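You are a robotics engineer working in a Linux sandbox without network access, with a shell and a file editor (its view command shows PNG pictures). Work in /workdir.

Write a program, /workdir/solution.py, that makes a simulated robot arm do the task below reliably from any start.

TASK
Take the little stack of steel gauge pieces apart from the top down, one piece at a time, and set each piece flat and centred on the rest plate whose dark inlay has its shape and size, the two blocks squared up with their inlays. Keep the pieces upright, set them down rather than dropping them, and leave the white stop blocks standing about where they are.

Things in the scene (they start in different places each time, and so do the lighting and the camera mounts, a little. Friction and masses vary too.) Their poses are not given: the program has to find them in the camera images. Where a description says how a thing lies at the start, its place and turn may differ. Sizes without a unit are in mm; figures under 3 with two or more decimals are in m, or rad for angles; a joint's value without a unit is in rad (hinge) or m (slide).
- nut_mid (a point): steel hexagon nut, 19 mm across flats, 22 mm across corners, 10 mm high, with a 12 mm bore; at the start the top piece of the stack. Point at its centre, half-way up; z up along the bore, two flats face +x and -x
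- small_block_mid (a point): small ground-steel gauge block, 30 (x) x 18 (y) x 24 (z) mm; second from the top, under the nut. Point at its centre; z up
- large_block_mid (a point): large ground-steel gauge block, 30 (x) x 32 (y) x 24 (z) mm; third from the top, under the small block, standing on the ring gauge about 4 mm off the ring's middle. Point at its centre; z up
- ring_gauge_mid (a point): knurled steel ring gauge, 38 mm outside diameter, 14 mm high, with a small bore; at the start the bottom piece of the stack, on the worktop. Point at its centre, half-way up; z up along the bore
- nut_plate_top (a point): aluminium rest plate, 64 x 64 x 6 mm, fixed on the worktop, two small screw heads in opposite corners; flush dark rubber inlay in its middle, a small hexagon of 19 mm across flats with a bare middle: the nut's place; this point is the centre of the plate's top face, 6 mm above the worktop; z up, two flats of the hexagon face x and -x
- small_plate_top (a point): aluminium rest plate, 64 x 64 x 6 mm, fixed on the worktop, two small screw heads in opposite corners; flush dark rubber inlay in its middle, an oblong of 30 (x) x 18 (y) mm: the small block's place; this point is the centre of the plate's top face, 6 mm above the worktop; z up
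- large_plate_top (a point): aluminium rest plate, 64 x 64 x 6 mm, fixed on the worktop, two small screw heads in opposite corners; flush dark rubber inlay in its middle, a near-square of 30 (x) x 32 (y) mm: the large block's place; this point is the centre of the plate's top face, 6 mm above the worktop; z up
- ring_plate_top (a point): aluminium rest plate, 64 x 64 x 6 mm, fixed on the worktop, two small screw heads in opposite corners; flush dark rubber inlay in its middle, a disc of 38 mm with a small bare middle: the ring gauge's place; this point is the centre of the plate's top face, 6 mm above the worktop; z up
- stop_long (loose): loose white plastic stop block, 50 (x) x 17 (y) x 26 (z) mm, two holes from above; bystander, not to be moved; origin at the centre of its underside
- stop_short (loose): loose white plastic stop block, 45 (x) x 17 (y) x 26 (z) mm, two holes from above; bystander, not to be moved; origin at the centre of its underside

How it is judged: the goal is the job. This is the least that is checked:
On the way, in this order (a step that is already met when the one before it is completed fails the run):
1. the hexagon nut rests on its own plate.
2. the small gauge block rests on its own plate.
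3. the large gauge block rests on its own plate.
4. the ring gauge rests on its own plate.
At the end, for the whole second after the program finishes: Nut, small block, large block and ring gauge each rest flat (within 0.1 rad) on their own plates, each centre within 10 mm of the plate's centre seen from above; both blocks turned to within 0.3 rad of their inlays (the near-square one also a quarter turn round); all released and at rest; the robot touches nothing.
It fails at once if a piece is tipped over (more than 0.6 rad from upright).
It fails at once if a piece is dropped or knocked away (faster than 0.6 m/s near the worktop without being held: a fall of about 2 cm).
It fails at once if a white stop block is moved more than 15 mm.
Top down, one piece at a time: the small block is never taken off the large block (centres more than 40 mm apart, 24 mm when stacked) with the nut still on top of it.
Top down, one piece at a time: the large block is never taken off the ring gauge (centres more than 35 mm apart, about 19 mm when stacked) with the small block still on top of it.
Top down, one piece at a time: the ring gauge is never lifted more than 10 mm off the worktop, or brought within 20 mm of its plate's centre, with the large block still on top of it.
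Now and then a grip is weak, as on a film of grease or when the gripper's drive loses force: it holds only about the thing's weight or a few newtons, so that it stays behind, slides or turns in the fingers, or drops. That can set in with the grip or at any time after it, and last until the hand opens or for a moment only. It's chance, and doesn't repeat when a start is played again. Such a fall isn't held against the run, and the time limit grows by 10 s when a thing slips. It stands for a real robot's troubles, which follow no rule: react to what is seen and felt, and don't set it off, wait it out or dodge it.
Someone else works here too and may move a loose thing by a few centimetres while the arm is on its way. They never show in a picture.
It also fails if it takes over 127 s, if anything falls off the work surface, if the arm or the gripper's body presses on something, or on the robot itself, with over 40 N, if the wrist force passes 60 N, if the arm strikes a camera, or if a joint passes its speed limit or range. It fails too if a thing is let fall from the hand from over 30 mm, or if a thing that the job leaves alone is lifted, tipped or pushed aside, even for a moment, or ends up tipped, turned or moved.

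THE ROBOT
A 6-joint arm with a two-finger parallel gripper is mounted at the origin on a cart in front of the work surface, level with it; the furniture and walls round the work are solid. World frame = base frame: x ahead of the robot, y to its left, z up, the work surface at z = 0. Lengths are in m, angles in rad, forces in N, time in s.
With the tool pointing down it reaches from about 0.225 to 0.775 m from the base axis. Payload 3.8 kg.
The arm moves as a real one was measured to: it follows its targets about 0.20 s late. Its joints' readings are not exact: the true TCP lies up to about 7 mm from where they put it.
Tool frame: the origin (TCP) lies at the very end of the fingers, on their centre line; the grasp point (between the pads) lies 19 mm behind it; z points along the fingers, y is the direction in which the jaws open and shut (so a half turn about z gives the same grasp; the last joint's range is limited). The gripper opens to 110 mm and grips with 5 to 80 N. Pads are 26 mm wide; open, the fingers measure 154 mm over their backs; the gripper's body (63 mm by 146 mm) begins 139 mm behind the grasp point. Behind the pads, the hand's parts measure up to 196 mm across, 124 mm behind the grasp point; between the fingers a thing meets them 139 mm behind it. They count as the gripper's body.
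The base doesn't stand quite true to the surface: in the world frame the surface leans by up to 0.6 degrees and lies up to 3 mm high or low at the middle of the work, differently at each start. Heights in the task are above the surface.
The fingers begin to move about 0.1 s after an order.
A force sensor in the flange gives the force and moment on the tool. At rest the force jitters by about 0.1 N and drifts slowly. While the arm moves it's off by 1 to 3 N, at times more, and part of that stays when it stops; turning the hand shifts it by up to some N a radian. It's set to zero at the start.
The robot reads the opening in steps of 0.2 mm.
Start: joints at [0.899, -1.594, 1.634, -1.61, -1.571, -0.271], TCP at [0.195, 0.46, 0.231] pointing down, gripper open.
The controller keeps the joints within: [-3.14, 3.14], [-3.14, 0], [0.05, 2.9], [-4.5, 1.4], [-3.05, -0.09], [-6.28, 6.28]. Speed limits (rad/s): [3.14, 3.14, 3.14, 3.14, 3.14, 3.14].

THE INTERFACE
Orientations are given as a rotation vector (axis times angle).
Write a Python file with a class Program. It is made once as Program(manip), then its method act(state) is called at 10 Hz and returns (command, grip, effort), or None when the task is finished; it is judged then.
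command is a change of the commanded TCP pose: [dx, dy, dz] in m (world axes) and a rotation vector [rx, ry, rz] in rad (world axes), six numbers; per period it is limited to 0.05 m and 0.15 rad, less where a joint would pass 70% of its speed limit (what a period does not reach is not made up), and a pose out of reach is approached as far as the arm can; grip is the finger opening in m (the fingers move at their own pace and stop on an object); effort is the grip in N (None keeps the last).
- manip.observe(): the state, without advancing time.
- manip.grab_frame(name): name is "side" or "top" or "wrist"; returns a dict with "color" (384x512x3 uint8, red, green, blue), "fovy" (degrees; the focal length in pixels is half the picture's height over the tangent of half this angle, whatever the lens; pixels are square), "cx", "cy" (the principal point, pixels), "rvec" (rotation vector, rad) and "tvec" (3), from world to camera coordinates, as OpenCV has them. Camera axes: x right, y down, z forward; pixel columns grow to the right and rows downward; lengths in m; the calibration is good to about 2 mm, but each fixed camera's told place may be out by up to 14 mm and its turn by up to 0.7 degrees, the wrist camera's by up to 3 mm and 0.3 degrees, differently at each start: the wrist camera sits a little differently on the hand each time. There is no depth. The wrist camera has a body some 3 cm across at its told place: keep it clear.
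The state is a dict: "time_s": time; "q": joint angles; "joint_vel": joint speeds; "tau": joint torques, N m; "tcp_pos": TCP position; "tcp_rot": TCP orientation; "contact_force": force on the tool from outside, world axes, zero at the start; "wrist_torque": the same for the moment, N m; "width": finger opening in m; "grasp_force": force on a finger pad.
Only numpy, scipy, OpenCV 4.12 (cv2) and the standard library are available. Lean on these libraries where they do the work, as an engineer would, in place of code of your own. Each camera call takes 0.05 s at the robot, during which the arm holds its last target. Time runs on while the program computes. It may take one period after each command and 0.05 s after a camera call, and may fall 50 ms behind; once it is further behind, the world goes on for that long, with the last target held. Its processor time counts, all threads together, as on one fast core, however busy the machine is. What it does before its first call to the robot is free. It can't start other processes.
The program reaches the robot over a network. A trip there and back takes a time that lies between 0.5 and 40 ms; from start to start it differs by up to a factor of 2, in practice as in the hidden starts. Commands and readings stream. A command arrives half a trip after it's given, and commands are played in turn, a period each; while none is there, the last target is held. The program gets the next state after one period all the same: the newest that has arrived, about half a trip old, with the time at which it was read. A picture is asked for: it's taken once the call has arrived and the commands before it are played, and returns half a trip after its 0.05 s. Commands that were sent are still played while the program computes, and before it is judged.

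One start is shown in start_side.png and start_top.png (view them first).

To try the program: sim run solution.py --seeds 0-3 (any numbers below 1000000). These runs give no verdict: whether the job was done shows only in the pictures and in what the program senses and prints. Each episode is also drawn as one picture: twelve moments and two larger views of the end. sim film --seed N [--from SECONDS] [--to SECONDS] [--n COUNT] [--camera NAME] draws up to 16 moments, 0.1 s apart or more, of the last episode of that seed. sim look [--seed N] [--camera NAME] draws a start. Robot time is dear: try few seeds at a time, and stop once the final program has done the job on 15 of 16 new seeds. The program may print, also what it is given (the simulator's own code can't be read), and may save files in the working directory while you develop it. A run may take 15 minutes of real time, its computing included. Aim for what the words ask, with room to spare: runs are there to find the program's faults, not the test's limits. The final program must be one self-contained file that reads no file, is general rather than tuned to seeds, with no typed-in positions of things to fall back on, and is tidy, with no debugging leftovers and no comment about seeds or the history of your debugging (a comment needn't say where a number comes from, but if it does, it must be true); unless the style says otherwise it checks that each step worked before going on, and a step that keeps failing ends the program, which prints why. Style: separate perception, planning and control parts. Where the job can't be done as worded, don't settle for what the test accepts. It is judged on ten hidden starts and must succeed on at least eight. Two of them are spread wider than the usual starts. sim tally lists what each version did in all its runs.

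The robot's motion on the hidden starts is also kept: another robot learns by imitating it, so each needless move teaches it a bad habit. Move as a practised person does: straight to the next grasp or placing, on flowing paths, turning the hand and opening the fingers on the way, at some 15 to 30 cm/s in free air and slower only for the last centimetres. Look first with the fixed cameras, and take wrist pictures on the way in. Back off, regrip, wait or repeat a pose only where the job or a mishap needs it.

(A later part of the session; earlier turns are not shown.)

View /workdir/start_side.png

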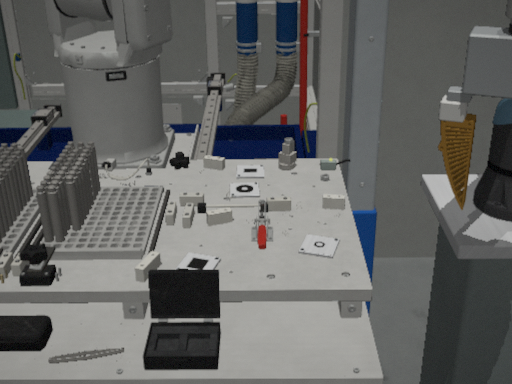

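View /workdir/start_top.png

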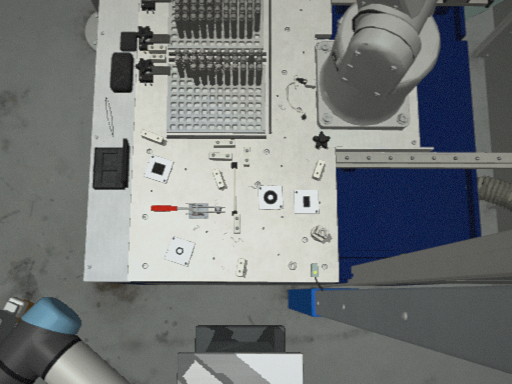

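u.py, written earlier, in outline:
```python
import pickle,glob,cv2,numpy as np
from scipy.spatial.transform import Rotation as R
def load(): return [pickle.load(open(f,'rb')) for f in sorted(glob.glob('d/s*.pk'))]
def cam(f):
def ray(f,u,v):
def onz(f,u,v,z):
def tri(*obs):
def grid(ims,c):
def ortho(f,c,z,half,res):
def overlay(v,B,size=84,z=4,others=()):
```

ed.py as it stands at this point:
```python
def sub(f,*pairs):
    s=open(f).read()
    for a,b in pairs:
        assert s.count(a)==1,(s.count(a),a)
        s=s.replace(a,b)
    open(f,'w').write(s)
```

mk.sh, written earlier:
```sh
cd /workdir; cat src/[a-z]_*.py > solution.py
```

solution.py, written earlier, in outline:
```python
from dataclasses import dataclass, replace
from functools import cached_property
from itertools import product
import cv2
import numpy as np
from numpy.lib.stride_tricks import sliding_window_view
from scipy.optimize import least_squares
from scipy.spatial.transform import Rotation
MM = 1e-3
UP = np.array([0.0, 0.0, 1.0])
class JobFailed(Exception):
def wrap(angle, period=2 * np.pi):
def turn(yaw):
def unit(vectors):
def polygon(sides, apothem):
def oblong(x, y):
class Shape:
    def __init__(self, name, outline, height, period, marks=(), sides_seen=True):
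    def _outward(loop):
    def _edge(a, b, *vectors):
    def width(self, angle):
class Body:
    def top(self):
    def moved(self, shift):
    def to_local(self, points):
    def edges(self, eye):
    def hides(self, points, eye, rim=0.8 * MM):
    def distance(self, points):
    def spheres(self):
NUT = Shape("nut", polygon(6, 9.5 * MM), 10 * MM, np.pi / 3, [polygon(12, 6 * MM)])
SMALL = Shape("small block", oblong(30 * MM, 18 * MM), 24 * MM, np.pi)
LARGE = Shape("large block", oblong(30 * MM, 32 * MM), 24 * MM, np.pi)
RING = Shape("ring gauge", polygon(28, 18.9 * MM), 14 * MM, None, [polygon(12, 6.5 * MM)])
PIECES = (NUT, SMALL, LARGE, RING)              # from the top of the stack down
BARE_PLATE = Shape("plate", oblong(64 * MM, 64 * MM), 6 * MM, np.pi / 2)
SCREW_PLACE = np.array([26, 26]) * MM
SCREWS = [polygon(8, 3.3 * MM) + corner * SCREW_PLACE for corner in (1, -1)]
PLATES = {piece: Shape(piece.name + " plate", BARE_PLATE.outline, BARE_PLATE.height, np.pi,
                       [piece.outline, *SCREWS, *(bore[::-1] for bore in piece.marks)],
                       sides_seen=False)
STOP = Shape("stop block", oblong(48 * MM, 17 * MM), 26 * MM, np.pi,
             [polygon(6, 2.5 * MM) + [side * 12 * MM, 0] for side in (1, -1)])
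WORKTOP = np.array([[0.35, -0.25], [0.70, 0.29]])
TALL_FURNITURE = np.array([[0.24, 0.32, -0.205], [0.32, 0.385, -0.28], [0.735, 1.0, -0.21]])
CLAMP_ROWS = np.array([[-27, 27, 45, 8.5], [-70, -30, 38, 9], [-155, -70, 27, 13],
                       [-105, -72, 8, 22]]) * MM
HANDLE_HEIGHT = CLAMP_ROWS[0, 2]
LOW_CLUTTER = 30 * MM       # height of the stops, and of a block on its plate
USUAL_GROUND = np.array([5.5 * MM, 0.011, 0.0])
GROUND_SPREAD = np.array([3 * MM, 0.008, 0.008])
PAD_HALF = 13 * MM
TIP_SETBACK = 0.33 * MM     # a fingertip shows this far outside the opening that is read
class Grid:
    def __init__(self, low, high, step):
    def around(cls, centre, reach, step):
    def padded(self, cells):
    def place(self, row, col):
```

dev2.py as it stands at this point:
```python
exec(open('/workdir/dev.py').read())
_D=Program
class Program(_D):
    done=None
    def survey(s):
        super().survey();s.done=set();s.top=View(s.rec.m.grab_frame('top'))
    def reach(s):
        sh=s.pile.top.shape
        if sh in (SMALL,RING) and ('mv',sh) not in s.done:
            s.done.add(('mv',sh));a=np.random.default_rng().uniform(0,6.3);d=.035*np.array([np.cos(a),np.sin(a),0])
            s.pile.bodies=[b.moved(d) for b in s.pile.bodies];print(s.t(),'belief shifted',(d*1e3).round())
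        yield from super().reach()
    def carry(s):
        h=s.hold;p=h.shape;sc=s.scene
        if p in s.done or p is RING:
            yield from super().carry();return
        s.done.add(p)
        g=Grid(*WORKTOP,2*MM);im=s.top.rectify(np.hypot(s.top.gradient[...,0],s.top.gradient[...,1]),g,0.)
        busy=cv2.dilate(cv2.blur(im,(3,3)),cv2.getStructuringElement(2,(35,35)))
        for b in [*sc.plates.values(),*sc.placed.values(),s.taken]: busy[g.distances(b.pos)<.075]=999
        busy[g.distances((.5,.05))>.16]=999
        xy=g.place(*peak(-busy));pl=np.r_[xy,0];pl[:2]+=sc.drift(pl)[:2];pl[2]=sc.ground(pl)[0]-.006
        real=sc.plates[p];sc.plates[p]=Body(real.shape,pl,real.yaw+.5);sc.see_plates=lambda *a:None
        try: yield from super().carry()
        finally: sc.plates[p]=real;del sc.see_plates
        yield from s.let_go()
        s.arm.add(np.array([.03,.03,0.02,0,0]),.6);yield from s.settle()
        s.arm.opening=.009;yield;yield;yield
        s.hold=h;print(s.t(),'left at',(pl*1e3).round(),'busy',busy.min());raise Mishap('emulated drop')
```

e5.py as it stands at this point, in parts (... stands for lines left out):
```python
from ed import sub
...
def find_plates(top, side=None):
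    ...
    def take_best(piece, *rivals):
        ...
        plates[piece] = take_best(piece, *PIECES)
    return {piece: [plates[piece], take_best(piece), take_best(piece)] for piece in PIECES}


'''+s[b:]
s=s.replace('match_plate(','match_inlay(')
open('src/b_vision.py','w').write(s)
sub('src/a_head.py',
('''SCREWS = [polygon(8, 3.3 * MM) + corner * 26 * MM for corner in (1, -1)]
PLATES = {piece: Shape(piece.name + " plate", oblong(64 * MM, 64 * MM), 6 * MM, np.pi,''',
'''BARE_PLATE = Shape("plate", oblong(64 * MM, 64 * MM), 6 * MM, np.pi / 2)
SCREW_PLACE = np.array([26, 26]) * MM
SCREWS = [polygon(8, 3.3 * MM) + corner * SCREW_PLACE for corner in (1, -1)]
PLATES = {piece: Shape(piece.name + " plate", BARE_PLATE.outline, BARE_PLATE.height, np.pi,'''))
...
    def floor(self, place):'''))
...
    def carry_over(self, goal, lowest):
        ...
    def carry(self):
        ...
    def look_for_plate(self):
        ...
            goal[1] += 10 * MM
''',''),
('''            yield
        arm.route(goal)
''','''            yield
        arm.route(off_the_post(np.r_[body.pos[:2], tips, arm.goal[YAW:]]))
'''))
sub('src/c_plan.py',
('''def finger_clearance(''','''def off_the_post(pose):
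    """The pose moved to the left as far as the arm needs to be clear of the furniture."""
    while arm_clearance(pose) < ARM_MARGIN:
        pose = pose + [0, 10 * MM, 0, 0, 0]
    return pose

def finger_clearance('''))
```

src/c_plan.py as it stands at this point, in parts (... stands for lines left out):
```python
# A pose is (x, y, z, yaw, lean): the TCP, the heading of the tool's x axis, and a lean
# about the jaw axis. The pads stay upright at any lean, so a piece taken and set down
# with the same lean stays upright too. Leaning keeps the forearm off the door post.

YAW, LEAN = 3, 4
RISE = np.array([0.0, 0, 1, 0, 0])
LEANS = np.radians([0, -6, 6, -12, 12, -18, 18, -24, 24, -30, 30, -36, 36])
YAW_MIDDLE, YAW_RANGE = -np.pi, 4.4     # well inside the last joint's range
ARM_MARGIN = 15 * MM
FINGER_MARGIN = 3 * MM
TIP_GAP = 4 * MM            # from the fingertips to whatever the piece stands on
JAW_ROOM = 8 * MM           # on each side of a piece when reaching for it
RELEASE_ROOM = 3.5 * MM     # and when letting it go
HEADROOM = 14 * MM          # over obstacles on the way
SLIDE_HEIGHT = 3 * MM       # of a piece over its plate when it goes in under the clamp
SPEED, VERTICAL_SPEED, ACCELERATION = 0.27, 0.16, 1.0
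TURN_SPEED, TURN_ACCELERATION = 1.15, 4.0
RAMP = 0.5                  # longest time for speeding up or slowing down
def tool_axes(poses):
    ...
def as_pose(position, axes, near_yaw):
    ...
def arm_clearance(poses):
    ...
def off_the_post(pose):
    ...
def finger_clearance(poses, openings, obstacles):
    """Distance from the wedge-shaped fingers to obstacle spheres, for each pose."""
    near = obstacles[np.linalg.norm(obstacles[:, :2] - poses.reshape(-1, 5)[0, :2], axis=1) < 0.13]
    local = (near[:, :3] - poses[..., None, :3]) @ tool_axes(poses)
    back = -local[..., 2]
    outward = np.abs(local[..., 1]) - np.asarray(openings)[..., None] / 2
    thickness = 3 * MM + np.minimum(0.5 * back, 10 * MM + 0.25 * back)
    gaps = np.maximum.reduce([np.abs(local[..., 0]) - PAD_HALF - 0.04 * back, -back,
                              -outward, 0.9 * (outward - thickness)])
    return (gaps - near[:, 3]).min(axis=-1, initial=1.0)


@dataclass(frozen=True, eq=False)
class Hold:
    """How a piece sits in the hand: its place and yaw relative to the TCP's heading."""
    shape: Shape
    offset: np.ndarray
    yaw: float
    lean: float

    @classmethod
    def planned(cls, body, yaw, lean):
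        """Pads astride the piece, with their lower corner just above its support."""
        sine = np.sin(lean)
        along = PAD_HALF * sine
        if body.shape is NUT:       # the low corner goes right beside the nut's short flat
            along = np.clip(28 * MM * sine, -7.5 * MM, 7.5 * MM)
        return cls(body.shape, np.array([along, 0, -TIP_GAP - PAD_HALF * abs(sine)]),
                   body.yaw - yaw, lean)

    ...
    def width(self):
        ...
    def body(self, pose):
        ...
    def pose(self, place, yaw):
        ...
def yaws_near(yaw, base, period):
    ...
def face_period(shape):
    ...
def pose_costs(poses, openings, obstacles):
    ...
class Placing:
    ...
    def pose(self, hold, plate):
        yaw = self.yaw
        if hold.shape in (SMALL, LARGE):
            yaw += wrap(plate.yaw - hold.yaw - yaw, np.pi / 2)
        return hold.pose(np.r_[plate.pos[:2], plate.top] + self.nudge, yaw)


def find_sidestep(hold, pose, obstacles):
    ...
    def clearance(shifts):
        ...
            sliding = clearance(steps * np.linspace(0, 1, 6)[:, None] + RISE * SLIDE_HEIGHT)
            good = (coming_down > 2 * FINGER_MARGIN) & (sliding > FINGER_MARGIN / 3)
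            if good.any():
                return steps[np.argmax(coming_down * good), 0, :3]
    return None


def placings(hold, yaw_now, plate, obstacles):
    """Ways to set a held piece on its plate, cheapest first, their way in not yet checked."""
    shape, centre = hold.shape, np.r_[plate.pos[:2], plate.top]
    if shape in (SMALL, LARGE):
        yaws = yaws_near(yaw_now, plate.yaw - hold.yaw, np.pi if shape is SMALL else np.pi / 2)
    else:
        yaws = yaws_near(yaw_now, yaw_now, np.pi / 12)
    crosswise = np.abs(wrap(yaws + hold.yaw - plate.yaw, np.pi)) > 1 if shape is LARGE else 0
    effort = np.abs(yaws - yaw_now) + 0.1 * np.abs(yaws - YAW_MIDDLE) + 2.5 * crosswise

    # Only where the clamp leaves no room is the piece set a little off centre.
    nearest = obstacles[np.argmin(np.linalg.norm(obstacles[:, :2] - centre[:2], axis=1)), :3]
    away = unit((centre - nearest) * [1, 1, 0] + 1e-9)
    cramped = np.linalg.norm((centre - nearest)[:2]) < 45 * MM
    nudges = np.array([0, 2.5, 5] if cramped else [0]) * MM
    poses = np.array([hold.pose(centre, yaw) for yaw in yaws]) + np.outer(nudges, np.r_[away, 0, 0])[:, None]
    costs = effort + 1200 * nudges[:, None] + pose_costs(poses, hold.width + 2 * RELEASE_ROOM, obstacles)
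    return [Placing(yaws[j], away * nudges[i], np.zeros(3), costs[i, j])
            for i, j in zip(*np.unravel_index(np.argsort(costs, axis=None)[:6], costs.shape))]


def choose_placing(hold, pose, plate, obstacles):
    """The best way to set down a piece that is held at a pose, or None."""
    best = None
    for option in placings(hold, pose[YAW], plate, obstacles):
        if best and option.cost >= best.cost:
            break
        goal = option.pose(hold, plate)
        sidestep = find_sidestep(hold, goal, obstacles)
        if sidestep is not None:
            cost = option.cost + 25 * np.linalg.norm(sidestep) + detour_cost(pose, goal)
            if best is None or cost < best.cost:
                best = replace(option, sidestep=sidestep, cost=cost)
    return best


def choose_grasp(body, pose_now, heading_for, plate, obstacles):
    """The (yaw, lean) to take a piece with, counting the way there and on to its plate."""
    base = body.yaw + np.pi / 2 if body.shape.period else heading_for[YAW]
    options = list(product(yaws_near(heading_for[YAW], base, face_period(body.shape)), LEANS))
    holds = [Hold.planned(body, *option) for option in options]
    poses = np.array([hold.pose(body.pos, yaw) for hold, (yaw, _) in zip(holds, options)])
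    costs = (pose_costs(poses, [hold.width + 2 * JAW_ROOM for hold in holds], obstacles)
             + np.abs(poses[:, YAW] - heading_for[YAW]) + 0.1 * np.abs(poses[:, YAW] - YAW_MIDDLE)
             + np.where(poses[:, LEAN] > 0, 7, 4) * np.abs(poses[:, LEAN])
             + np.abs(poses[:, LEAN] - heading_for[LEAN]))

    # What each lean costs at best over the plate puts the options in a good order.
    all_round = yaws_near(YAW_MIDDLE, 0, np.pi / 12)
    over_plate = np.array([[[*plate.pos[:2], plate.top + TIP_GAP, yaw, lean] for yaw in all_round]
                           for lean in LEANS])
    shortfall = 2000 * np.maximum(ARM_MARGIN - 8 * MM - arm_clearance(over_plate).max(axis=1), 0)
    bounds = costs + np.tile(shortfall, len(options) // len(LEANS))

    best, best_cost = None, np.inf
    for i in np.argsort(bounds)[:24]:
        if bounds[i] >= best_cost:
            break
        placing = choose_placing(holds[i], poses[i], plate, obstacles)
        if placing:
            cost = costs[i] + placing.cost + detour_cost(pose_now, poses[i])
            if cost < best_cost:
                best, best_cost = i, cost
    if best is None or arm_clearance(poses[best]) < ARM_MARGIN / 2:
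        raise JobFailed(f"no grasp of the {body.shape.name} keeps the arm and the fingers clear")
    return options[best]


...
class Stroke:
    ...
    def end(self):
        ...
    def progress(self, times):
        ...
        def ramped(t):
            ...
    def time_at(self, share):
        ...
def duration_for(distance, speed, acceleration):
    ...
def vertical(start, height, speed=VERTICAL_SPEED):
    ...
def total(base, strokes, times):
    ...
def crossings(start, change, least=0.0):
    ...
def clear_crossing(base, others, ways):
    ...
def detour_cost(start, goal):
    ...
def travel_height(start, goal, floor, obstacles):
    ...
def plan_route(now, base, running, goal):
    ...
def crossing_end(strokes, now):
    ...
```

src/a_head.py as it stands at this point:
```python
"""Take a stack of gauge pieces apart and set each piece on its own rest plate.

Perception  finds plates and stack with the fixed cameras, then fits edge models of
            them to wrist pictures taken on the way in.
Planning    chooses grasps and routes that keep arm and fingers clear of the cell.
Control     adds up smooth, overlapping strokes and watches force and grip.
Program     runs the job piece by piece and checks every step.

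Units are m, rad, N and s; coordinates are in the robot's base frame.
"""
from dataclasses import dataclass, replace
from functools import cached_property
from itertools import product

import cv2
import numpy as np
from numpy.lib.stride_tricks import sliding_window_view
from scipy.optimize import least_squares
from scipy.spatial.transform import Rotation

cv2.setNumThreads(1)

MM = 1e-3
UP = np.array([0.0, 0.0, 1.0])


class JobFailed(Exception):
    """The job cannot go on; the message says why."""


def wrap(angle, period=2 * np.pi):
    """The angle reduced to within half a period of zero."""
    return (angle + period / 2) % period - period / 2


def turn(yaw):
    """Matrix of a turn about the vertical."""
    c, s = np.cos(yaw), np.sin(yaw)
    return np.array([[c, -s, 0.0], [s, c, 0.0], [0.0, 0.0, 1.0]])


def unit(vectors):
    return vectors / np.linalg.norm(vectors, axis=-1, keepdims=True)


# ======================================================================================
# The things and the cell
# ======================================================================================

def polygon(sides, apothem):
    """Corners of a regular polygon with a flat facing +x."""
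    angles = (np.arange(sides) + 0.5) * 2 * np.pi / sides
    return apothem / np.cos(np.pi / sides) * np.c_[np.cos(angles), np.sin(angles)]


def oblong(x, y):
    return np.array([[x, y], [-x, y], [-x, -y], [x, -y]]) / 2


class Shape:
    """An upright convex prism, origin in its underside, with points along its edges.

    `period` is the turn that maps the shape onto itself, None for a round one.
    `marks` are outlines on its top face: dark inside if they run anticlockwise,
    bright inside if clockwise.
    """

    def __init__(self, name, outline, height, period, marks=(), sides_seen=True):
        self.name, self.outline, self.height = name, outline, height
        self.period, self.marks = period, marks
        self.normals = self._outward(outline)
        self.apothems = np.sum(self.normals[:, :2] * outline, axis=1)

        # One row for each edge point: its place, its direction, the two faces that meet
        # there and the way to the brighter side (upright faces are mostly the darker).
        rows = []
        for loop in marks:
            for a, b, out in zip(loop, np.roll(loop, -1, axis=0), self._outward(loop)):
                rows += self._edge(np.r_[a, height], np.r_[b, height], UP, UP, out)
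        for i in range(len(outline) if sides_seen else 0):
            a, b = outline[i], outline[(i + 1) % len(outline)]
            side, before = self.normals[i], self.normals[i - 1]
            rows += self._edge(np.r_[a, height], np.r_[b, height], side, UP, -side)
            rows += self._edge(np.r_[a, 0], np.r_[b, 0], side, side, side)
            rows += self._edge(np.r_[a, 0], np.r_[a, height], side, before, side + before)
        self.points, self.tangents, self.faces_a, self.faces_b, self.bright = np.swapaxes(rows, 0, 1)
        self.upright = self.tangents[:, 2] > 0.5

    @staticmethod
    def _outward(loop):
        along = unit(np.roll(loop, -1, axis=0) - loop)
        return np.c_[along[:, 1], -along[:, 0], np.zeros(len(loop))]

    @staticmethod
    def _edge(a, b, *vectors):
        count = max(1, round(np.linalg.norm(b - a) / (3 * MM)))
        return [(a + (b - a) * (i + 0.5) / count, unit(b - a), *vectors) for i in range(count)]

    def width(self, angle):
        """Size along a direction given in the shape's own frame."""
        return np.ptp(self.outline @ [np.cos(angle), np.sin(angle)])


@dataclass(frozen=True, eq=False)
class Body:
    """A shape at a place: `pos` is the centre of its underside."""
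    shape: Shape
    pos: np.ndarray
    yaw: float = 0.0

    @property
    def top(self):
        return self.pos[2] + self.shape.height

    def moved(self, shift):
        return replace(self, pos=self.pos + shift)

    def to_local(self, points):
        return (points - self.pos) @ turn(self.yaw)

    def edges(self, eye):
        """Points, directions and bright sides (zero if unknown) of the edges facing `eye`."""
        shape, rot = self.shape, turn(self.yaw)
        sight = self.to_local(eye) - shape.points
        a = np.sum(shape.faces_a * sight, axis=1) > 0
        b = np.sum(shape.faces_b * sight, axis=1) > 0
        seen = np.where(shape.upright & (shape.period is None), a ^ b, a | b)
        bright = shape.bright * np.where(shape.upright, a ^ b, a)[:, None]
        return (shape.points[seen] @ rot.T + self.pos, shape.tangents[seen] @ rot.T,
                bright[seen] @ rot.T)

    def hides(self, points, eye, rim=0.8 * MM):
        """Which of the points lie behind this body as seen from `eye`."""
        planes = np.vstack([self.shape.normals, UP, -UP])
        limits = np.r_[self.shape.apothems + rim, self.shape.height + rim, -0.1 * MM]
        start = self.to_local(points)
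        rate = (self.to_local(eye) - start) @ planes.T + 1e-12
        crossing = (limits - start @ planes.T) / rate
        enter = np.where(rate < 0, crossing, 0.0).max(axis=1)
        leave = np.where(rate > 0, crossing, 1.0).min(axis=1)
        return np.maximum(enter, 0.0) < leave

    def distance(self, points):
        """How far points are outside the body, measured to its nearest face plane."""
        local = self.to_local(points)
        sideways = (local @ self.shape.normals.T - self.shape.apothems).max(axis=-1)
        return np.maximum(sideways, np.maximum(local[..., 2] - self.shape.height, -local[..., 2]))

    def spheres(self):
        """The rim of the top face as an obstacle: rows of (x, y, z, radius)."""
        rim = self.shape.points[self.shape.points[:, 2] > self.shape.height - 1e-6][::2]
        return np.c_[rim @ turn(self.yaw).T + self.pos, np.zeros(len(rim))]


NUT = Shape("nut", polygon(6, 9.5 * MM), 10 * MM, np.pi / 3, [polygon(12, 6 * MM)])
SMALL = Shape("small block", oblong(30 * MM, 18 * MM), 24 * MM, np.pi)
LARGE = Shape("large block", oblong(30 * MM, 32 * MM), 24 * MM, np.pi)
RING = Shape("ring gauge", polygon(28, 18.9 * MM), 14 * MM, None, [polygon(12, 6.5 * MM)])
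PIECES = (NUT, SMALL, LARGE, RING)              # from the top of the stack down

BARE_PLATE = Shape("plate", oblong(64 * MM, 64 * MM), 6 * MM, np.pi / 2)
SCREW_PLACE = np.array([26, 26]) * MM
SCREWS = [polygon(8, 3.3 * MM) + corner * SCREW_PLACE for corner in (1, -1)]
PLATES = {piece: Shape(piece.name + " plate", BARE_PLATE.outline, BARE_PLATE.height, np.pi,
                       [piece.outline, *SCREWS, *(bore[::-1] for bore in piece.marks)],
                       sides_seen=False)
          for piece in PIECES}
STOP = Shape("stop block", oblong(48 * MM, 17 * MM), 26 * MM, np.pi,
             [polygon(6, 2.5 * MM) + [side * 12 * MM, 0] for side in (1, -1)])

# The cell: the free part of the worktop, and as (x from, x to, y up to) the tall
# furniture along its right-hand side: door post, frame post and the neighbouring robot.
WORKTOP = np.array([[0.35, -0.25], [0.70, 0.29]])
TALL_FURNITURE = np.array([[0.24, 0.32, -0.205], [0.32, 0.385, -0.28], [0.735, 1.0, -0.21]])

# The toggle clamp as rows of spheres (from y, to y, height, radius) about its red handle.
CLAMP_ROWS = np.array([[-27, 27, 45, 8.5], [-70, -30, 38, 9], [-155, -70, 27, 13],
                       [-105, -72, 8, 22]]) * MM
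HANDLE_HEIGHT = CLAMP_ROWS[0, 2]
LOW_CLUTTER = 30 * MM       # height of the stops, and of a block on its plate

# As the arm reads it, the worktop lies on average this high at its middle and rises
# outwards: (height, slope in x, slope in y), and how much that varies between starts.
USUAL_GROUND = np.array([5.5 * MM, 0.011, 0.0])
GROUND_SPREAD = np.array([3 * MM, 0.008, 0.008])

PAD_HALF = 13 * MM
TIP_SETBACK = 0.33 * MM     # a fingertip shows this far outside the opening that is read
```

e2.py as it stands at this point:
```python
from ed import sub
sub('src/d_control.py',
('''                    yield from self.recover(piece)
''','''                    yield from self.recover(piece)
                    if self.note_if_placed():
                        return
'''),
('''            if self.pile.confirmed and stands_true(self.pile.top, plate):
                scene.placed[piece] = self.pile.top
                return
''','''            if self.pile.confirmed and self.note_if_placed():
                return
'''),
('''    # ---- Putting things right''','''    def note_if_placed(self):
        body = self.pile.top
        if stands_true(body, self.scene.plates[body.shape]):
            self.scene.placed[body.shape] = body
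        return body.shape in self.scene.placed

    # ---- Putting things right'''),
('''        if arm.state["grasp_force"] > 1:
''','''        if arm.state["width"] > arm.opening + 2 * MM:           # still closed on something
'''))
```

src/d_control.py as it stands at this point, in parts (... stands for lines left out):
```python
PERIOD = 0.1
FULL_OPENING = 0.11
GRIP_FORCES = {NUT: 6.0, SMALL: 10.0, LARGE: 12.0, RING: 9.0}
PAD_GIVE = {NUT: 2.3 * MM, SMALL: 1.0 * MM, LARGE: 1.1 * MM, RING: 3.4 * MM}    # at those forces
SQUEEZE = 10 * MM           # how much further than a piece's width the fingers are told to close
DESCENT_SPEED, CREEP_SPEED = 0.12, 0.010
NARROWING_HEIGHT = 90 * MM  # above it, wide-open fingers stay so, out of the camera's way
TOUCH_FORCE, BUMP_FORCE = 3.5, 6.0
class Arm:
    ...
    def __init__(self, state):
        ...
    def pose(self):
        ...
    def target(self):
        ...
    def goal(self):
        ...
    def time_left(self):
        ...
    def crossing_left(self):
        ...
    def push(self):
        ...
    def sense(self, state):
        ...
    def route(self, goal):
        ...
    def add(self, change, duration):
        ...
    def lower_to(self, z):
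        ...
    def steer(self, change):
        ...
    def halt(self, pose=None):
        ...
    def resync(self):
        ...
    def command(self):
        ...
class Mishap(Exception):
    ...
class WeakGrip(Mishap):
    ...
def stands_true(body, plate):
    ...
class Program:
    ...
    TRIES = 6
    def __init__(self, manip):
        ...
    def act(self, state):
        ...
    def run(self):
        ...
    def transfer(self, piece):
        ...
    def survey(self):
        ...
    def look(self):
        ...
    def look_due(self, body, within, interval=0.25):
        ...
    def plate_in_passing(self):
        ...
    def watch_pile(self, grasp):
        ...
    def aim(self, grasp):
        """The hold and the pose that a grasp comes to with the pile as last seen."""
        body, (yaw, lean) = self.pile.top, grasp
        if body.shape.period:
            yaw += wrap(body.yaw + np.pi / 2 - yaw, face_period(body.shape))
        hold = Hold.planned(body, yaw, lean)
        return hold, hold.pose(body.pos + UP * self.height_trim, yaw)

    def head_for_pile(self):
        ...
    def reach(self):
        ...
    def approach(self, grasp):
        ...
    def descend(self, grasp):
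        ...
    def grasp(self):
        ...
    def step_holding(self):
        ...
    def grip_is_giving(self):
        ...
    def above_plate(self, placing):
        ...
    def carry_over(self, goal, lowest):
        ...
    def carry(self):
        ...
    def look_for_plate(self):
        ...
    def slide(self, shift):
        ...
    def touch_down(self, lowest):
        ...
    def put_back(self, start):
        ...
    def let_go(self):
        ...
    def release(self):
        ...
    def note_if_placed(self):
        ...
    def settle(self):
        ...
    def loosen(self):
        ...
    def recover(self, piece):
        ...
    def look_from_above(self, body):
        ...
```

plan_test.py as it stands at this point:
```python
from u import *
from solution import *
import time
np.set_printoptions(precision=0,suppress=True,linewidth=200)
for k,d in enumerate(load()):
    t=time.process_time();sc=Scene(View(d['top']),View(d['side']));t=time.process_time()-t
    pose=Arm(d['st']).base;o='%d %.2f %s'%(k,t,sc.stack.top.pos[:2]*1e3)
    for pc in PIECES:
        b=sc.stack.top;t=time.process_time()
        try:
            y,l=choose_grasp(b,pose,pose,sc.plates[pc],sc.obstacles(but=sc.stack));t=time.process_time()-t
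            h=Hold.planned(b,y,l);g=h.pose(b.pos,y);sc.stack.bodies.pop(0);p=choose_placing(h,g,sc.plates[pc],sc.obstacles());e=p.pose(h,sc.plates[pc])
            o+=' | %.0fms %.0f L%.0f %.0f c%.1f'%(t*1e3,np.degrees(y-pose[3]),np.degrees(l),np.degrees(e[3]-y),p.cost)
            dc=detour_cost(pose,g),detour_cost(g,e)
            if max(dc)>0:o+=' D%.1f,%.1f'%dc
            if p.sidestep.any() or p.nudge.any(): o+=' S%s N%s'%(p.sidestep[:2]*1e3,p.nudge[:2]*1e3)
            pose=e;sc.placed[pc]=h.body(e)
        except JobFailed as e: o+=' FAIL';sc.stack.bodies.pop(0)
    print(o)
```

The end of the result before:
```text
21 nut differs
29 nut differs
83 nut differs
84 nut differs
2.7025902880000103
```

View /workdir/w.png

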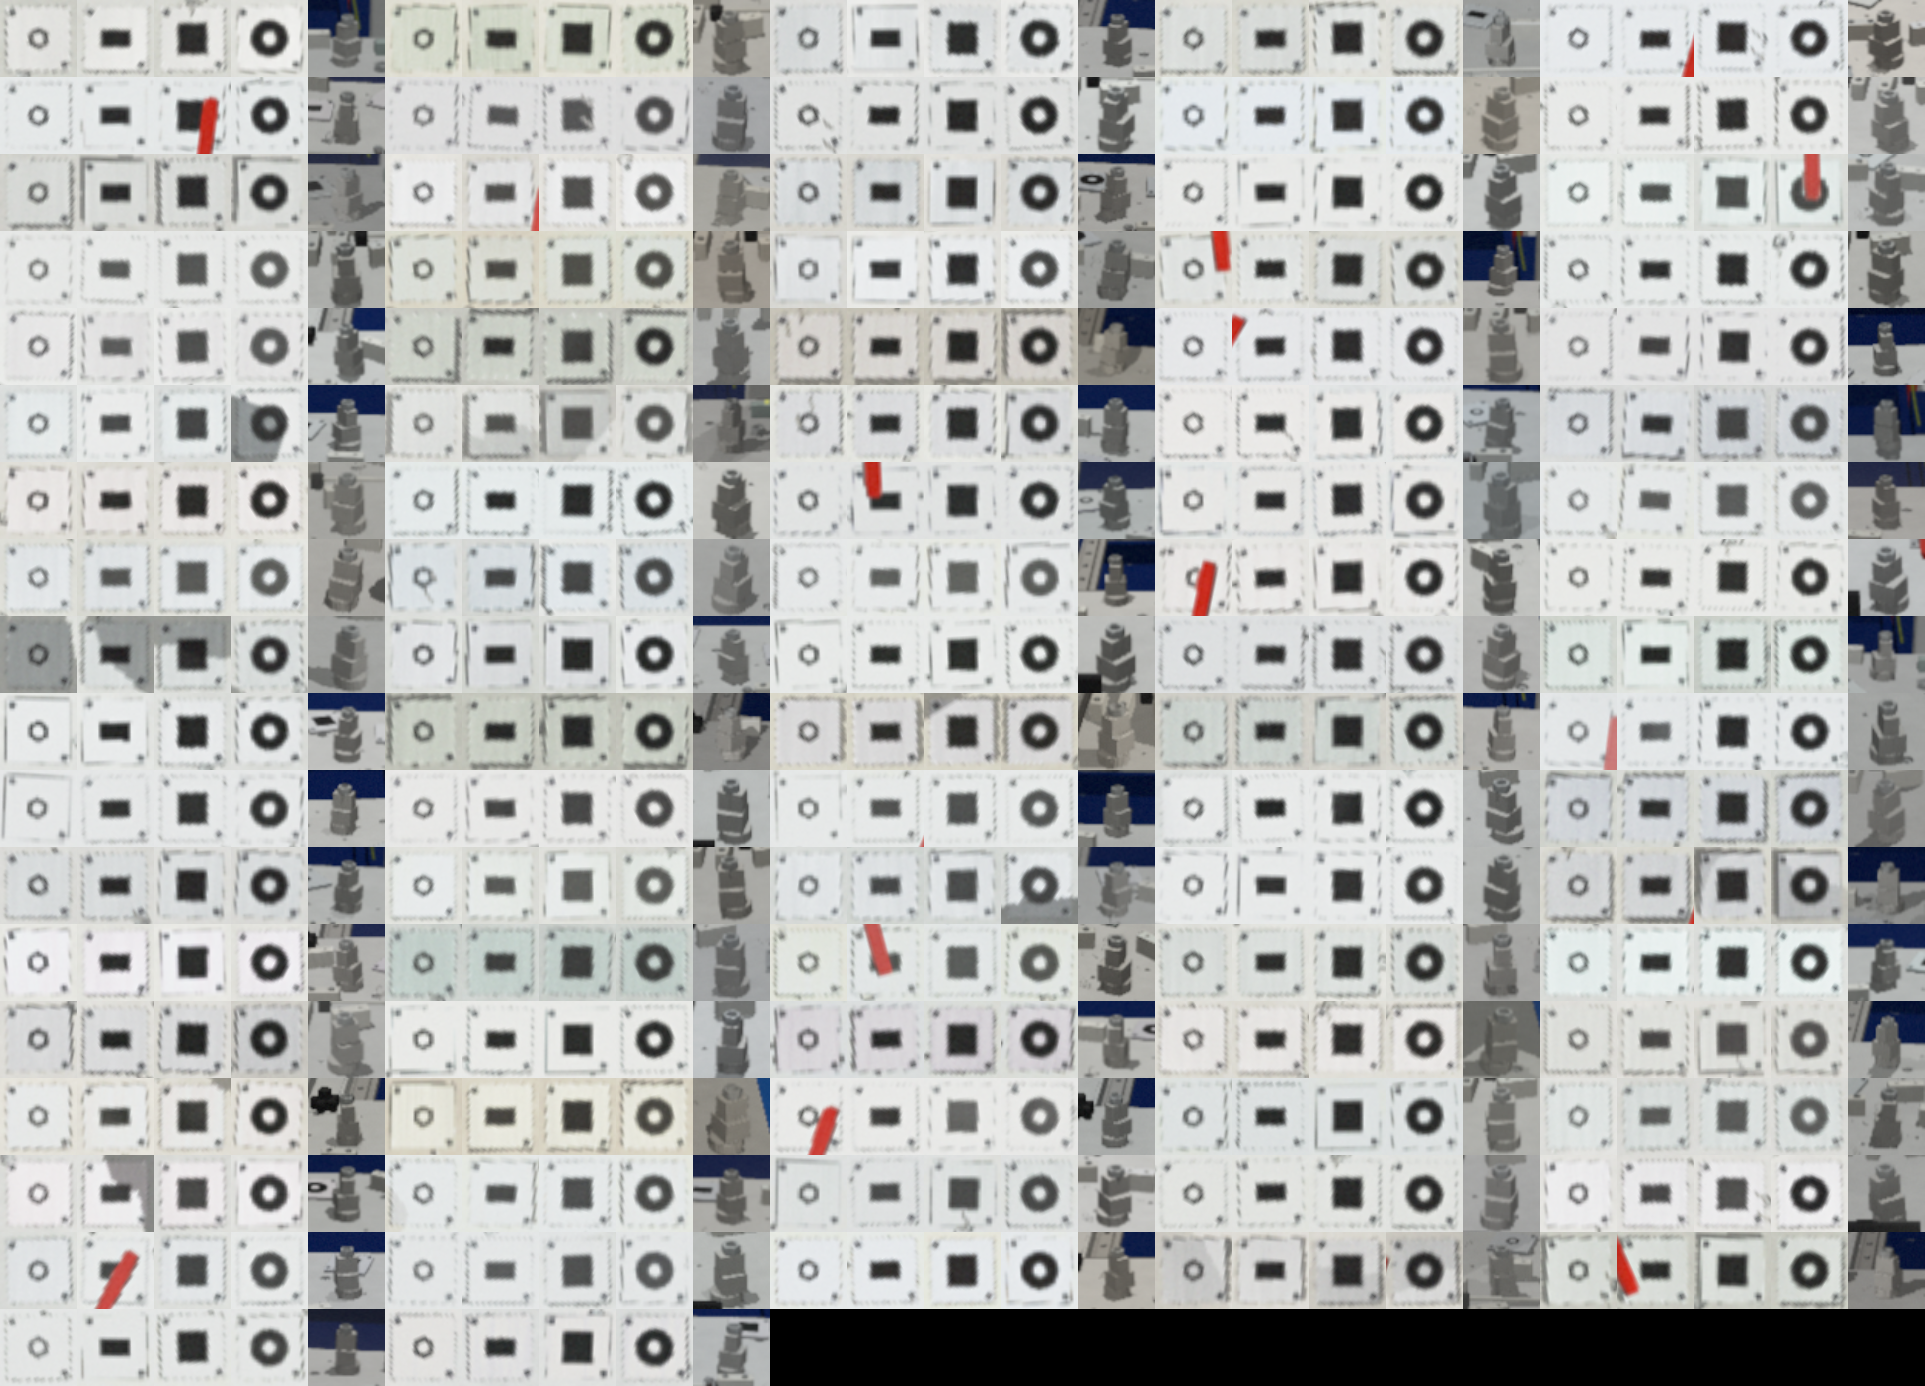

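```bash
cd /workdir; python3 - <<'E' | head -24
from u import *
from solution import *
import cProfile,pstats
d=load()[80];Scene(View(d['top']),View(d['side']))
cProfile.run("Scene(View(d['top']),View(d['side']))",'/tmp/p');pstats.Stats('/tmp/p').sort_stats('tottime').print_stats(10)
E
```

```text
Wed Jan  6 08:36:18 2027    /tmp/p

         142091 function calls (142073 primitive calls) in 1.032 seconds

   Ordered by: internal time
   List reduced from 354 to 10 due to restriction <10>

   ncalls  tottime  percall  cumtime  percall filename:lineno(function)
      584    0.472    0.001    0.472    0.001 {matchTemplate}
       51    0.115    0.002    0.304    0.006 /workdir/solution.py:425(match_edges)
     4678    0.090    0.000    0.090    0.000 {method 'reduce' of 'numpy.ufunc' objects}
      105    0.030    0.000    0.033    0.000 /workdir/solution.py:215(distances)
      759    0.028    0.000    0.045    0.000 /workdir/solution.py:121(edges)
        2    0.018    0.009    0.757    0.379 /workdir/solution.py:579(find_plates)
       72    0.017    0.000    0.017    0.000 {warpPerspective}
      812    0.013    0.000    0.013    0.000 /workdir/solution.py:254(jacobian)
        2    0.013    0.006    0.013    0.006 {medianBlur}
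```

```bash
cd /workdir; cat > dev3.py <<'E'
exec(open('/workdir/dev.py').read())
_D=Program
class Program(_D):
    def survey(s):
        super().survey();c=s.scene._plates_from_afar[NUT];c[0],c[1]=c[1],c[0];s.scene.plates[NUT]=c[0];print('swapped',c[0].pos,c[1].pos)
E
sim run dev.py --seeds 40,44,45 | grep -v drawn;  sim run dev3.py --seeds 20 | grep -v drawn
```

```text
seed 40: ran (9.72 s, 1.06 s of it while the program computed)
  peaks (forces smoothed over 0.04 s; joint_speed as a share of its limit): {'wrist_N': 8.63, 'joint_speed': 0.21}
  printed:
    /workdir/r/224587_4019.pk
       z plane 5.6+-0.8 free 5.0
    5.0 grasp nut [ 529.2 -106.8   67.5] yaw -152 lean -6 w 16.7/19.0 f 6.0 sup [0.57, 0.5, 0.48] pl 3 stops 0
    7.5   set dz -0.3 yaw -152 nv 4 seen [-0.1 -0.4] 10 sup 0.57
    Stopping: no grasp of the small block keeps the arm and the fingers clear.
seed 44: ran (28.61 s, 0.83 s of it while the program computed)
  peaks (forces smoothed over 0.04 s; joint_speed as a share of its limit): {'wrist_N': 15.96, 'joint_speed': 0.46}
  printed:
    /workdir/r/224587_4021.pk
       z plane 4.6+-1.0 free 4.0
    4.9 grasp nut [591.8 -18.3  66.6] yaw -124 lean -12 w 16.5/19.0 f 6.1 sup [0.5, 0.47, 0.6] pl 4 stops 0
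    7.5   set dz -0.3 yaw -124 nv 3 seen [0.5 0.3] 33 sup 0.58
    10.8 grasp small block [591.5 -14.7  42.4] yaw -65 lean -18 w 28.6/30.0 f 10.0 sup [0.44, 0.6, 0.6] pl 4 stops 0
    13.3   set dz -0.2 yaw -96 nv 4 seen [ 0.2 -1.5] -2 sup 0.59
    16.3 grasp large block [591.9 -14.2  18.3] yaw -71 lean 0 w 29.0/30.0 f 12.0 sup [0.65, 0.45, 0.43] pl 4 stops 2
    18.8   set dz -0.1 yaw -123 nv 2 seen [-0.5 -0.9] -0 sup 0.76
    22.8 grasp ring gauge [587.6 -18.1   4.6] yaw -183 lean 0 w 34.8/38.0 f 9.0 sup [0.4, 0.59, 0.6, 0.56] pl 4 stops 2
    26.0   set dz -0.4 yaw -183 nv 4 seen [ 0.2 -0.1] 28 sup 0.62
    All four pieces are on their plates.
seed 45: ran (31.51 s, 0.87 s of it while the program computed)
  peaks (forces smoothed over 0.04 s; joint_speed as a share of its limit): {'wrist_N': 15.35, 'joint_speed': 0.27}
  printed:
    /workdir/r/224587_4024.pk
       z plane 8.1+-1.1 free 7.2
    5.5 grasp nut [ 623.8 -163.6   70.1] yaw -173 lean -6 w 16.5/19.0 f 6.0 sup [0.67, 0.56, 0.7] pl 4 stops 0
    7.7   set dz 0.4 yaw -173 nv 3 seen [ 0.1 -0.1] 30 sup 0.56
    10.8 grasp small block [ 623.  -162.5   45.9] yaw -204 lean 0 w 17.2/18.0 f 10.0 sup [0.56, 0.57, 0.6, 0.53] pl 4 stops 0
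    14.1   set dz 1.6 yaw -157 nv 3 seen [0.6 0.2] 1 sup 0.56
    18.6 grasp large block [ 623.7 -162.3   22. ] yaw -118 lean -6 w 28.8/30.0 f 12.0 sup [0.6, 0.62, 0.63] pl 4 stops 0
    22.0   set dz 1.3 yaw -92 nv 5 seen [-0.1 -0.7] 1 sup 0.59
    26.9 grasp ring gauge [ 625.2 -163.9    7.6] yaw -122 lean -18 w 34.5/38.0 f 9.0 sup [0.66, 0.67, 0.67, 0.64] pl 4 stops 0
    28.9   set dz -0.2 yaw -122 nv 3 seen [0.8 0.4] 71 sup 0.66
    All four pieces are on their plates.
3 run
seed 20: stopped at 8.67 s: the arm or the gripper's body pressed on something with over 40 N (arm forearm on door_post_c0) (8.67 s, 0.83 s of it while the program computed)
  peaks (forces smoothed over 0.04 s; joint_speed as a share of its limit): {'wrist_N': 9.99, 'joint_speed': 0.18}
  printed:
    /workdir/r/224642_4071.pk
    swapped [ 5.46224685e-01 -4.65918790e-02 -7.10990869e-10] [ 4.69588336e-01 -1.28474581e-01 -7.62938719e-10]
       z plane 5.2+-2.1 free 3.4
    4.6 grasp nut [646.1 201.3  67.1] yaw -191 lean 0 w 16.7/19.0 f 6.0 sup [0.55, 0.42, 0.58] pl 1 stops 0
    The nut plate is not where it seemed to be from afar.
1 run
```

```bash
cd /workdir; python3 - <<'E'
from ed import sub
sub('src/c_plan.py',('''        sidestep = find_sidestep(hold, goal, obstacles)
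        if sidestep is not None:
''','''        sidestep = find_sidestep(hold, goal, obstacles)
        if sidestep is not None and arm_clearance(goal) > ARM_MARGIN / 2:
'''))
E
sh mk.sh; python3 plan_test.py > pt.txt; grep -E "FAIL| S\[|c[0-9][0-9]|D50|,50" pt.txt
```

```text
5 2.10 [557. -50.] | 14ms -7 L-18 0 c0.2 | 26ms 30 L0 -92 c1.9 | 204ms 2 L-36 -9 c3.7 S[20.  0.] N[ 0. -0.] | 12ms 0 L0 0 c0.0
14 2.10 [440. 111.] | 27ms 23 L-6 0 c0.2 | 25ms 38 L-24 -106 c1.9 | 33ms -74 L6 -44 c0.9 | 114ms 0 L0 0 c1.0 S[16. 28.] N[0. 0.]
18 2.14 [ 436. -204.] | 45ms 23 L-36 30 c1.5 S[-10.  17.] N[-0.  0.] | 5ms -60 L-36 -43 c0.8 | 5ms 43 L-36 -4 c0.2 | 11ms 0 L-30 0 c0.1
32 2.15 [ 574. -117.] | 34ms 30 L-12 0 c0.2 | 120ms -75 L-24 -20 c1.4 S[20.  0.] N[0. 0.] | 14ms -33 L0 -56 c1.1 | 47ms 0 L12 -15 c0.5
38 2.15 [398. 146.] | 87ms 8 L-24 -75 c2.5 S[20.  0.] N[0. 0.] | 19ms 15 L-18 90 c2.0 | 7ms 0 L0 -9 c0.3 | 29ms 0 L-18 0 c0.2
62 2.08 [424. 118.] | 15ms 0 L0 0 c0.2 FAIL | 20ms 15 L-12 67 c1.4 | 53ms -45 L-18 -15 c0.4
80 2.07 [ 517. -108.] | 22ms 8 L-12 0 c0.1 FAIL | 15ms -75 L-18 77 c1.8 | 11ms 0 L-12 0 c0.1
```

```bash
cd /workdir; cat > g.py <<'E'
from u import *
from solution import *
import solution as S
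np.set_printoptions(precision=1,suppress=True,linewidth=200)
D=load()
for k in (62,80):
    d=D[k];sc=Scene(View(d['top']),View(d['side']));p=sc.plates[SMALL];ob=sc._clamp
    print(k,'plate',p.pos*1e3,'yaw %.0f'%np.degrees(p.yaw),'handle',ob[0]*1e3,ob[9]*1e3,'block',sc.stack.bodies[1].pos*1e3,np.degrees(sc.stack.bodies[1].yaw))
    for ry in (0,np.pi/2):
      for flip in (0,np.pi):
        o=[]
        for lean in np.radians([-54,-48,-42,-36,-24,0,24,36,42,48,54]):
            h=Hold.planned(Body(SMALL,np.zeros(3),ry),0,lean);y=YAW_MIDDLE+wrap(p.yaw-ry+flip-YAW_MIDDLE);g=h.pose(np.r_[p.pos[:2],p.top],y)
            o.append('%5.1f/%4.0f'%(finger_clearance(g,h.width+.007,ob)*1e3,arm_clearance(g)*1e3))
        print('w%.0f yaw %4.0f'%(h.width*1e3,np.degrees(y)),*o)
E
python3 g.py
```

```text
62 plate [516.5 226.6   0. ] yaw 16 handle [507.6 170.3  45.    8.5] [507.6 224.3  45.    8.5] block [420.  114.5  42.3] 0.0
w18 yaw -344 -18.0/ 148 -18.1/ 161 -18.1/ 166 -18.1/ 171 -15.7/ 185  -8.7/ 181  -3.8/ 175  -2.2/ 188  -1.7/ 194  -1.5/ 202  -1.5/ 211
w18 yaw -164  -1.5/ 211  -1.5/ 202  -1.7/ 194  -2.2/ 188  -3.8/ 175  -8.7/ 181 -15.7/ 185 -18.1/ 171 -18.1/ 166 -18.1/ 161 -18.0/ 148
w30 yaw  -74  -1.8/ 276  -2.2/ 261  -2.5/ 246  -2.5/ 232  -2.5/ 210  -4.2/ 181  -5.8/ 151  -7.4/ 117  -9.0/ 102  -9.2/  88 -10.7/  77
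w30 yaw -254 -10.7/  77  -9.2/  88  -9.0/ 102  -7.4/ 117  -5.8/ 151  -4.2/ 181  -2.5/ 210  -2.5/ 232  -2.5/ 246  -2.2/ 261  -1.8/ 276
80 plate [522.5 214.4  -0. ] yaw 151 handle [508.8 171.   45.    8.5] [508.8 225.   45.    8.5] block [ 518.5 -100.    43.4] 22.5
w18 yaw -209  -7.2/ 110  -8.3/ 115  -9.4/ 120 -10.5/ 125 -13.0/ 139 -17.0/ 178 -14.9/ 203 -14.3/ 211 -14.3/ 218 -14.0/ 231 -12.2/ 249
w18 yaw  -29 -12.2/ 249 -14.0/ 231 -14.3/ 218 -14.3/ 211 -14.9/ 203 -17.0/ 178 -13.0/ 139 -10.5/ 125  -9.4/ 120  -8.3/ 115  -7.2/ 110
w30 yaw -299  -7.1/  38  -7.1/  48  -7.1/  61  -7.1/  75  -7.1/ 114  -7.1/ 178  -7.1/ 199  -7.1/ 227  -7.1/ 242  -7.1/ 258  -7.1/ 273
w30 yaw -119  -7.1/ 273  -7.1/ 258  -7.1/ 242  -7.1/ 227  -7.1/ 199  -7.1/ 178  -7.1/ 114  -7.1/  75  -7.1/  61  -7.1/  48  -7.1/  38
```

```bash
cd /workdir; cat > e6.py <<'E'
from ed import sub
sub('src/c_plan.py',
('''    def planned(cls, body, yaw, lean):
        """Pads astride the piece, with their lower corner just above its support."""
        sine = np.sin(lean)
        along = PAD_HALF * sine
''','''    def planned(cls, body, yaw, lean, overhang):
        """Pads astride the piece, with their lower corner just above its support.

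        `overhang` is the share of its length by which it juts out ahead of leaning fingers.
        """
        sine = np.sin(lean)
        along = PAD_HALF * sine - np.sign(lean) * overhang * body.shape.width(yaw - body.yaw)
'''),
('''    nearest = obstacles[np.argmin(np.linalg.norm(obstacles[:, :2] - centre[:2], axis=1)), :3]
    away = unit((centre - nearest) * [1, 1, 0] + 1e-9)
    cramped = np.linalg.norm((centre - nearest)[:2]) < 45 * MM
    nudges = np.array([0, 2.5, 5] if cramped else [0]) * MM
''','''    away, cramped = room_at(plate, obstacles)
    nudges = np.array([0, 2.5, 5] if cramped else [0]) * MM
'''),
('''def placings(''','''def room_at(plate, obstacles):
    """The direction away from the nearest obstacle, and whether that cramps the plate."""
    offsets = (plate.pos - obstacles[:, :3]) * [1, 1, 0]
    nearest = offsets[np.argmin(np.linalg.norm(offsets, axis=1))]
    return unit(nearest + 1e-9), np.linalg.norm(nearest) < 45 * MM


def placings('''),
('''    """The (yaw, lean) to take a piece with, counting the way there and on to its plate."""
    base = body.yaw + np.pi / 2 if body.shape.period else heading_for[YAW]
    options = list(product(yaws_near(heading_for[YAW], base, face_period(body.shape)), LEANS))
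    holds = [Hold.planned(body, *option) for option in options]
    poses = np.array([hold.pose(body.pos, yaw) for hold, (yaw, _) in zip(holds, options)])
''','''    """The (yaw, lean, overhang) to take a piece with, counting the way there and on to its plate."""
    base = body.yaw + np.pi / 2 if body.shape.period else heading_for[YAW]
    yaws = yaws_near(heading_for[YAW], base, face_period(body.shape))
    options = list(product(yaws, LEANS, [0.0]))
    awkward = body.shape in BLOCKS and room_at(plate, obstacles)[1]
    if awkward:
        options += product(yaws, LEANS[-4:], OVERHANGS)
    holds = [Hold.planned(body, *option) for option in options]
    poses = np.array([hold.pose(body.pos, option[0]) for hold, option in zip(holds, options)])
'''),
('''             + np.abs(poses[:, LEAN] - heading_for[LEAN]))

    # What each lean costs at best over the plate puts the options in a good order.
    all_round = yaws_near(YAW_MIDDLE, 0, np.pi / 12)
    over_plate = np.array([[[*plate.pos[:2], plate.top + TIP_GAP, yaw, lean] for yaw in all_round]
                           for lean in LEANS])
    shortfall = 2000 * np.maximum(ARM_MARGIN - 8 * MM - arm_clearance(over_plate).max(axis=1), 0)
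    bounds = costs + np.tile(shortfall, len(options) // len(LEANS))
''','''             + np.abs(poses[:, LEAN] - heading_for[LEAN]) + 5 * np.array(options)[:, 2])

    # What an option costs at best over the plate puts them in a good order.
    if awkward:
        bounds = costs + [placings(hold, pose[YAW], plate, obstacles)[0].cost
                          for hold, pose in zip(holds, poses)]
    else:
        over_plate = np.array([[[*plate.pos[:2], plate.top + TIP_GAP, yaw, lean]
                                for yaw in yaws_near(YAW_MIDDLE, 0, np.pi / 12)] for lean in LEANS])
        shortfall = np.maximum(ARM_MARGIN - 8 * MM - arm_clearance(over_plate).max(axis=1), 0)
        bounds = costs + 2000 * np.tile(shortfall, len(yaws))
'''),
('YAW_MIDDLE, YAW_RANGE =','OVERHANGS = (0.25, 0.5)     # for a block that has to go in under the clamp\'s handle\nYAW_MIDDLE, YAW_RANGE ='),
('if hold.shape in (SMALL, LARGE):','if hold.shape in BLOCKS:'),
('if shape in (SMALL, LARGE):','if shape in BLOCKS:'))
sub('src/a_head.py',('''from the top of the stack down
''','''from the top of the stack down
BLOCKS = (SMALL, LARGE)
'''))
sub('src/d_control.py',('body, (yaw, lean) = self.pile.top','body, (yaw, lean, overhang) = self.pile.top'),('Hold.planned(body, yaw, lean)','Hold.planned(body, yaw, lean, overhang)'))
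sub('plan_test.py',('y,l=choose','y,l,ov=choose'),('planned(b,y,l)','planned(b,y,l,ov)'),("dc=detour","o+=' OV%.2f'%ov if ov else ''\n            dc=detour"))
E
python3 e6.py; sh mk.sh;  python3 plan_test.py > pt.txt; grep -E "FAIL| S\[|OV|c[0-9][0-9]|D50|,50" pt.txt; ls d/s*.pk | sed -n '63p;39p;33p;6p'
```

```text
5 2.06 [557. -50.] | 23ms -7 L-18 0 c0.2 | 31ms 30 L0 -92 c1.9 | 50ms 2 L-36 -9 c3.7 S[20.  0.] N[ 0. -0.] | 14ms 0 L0 0 c0.0
14 2.08 [440. 111.] | 25ms 23 L-6 0 c0.2 | 26ms 38 L-24 -106 c1.9 | 33ms -74 L6 -44 c0.9 | 111ms 0 L0 0 c1.0 S[16. 28.] N[0. 0.]
18 2.10 [ 436. -204.] | 57ms 23 L-36 30 c1.5 S[-10.  17.] N[-0.  0.] | 6ms -60 L-36 -43 c0.8 | 6ms 43 L-36 -4 c0.2 | 15ms 0 L-30 0 c0.1
32 2.06 [ 574. -117.] | 36ms 30 L-12 0 c0.2 | 42ms -75 L-24 -20 c1.4 S[20.  0.] N[0. 0.] | 15ms -33 L0 -56 c1.1 | 48ms 0 L12 -15 c0.5
38 2.07 [398. 146.] | 94ms 8 L-24 -75 c2.5 S[20.  0.] N[0. 0.] | 20ms 15 L-18 90 c2.0 | 7ms 0 L0 -9 c0.3 | 32ms 0 L-18 0 c0.2
62 2.07 [424. 118.] | 15ms 0 L0 0 c0.2 | 45ms -67 L-30 16 c1.6 OV0.25 S[28. 16.] N[0. 0.] | 26ms -23 L-12 67 c1.6 | 23ms 0 L-18 0 c0.1
80 2.08 [ 517. -108.] | 23ms 8 L-12 0 c0.1 | 45ms -52 L-36 -51 c7.5 OV0.50 S[20.  0.] N[2. 0.] | 12ms 29 L-24 77 c1.5 | 14ms 0 L-12 0 c0.1
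d/s05_912.pk
d/s32_1585.pk
d/s49_3471.pk
d/s73_3663.pk
```

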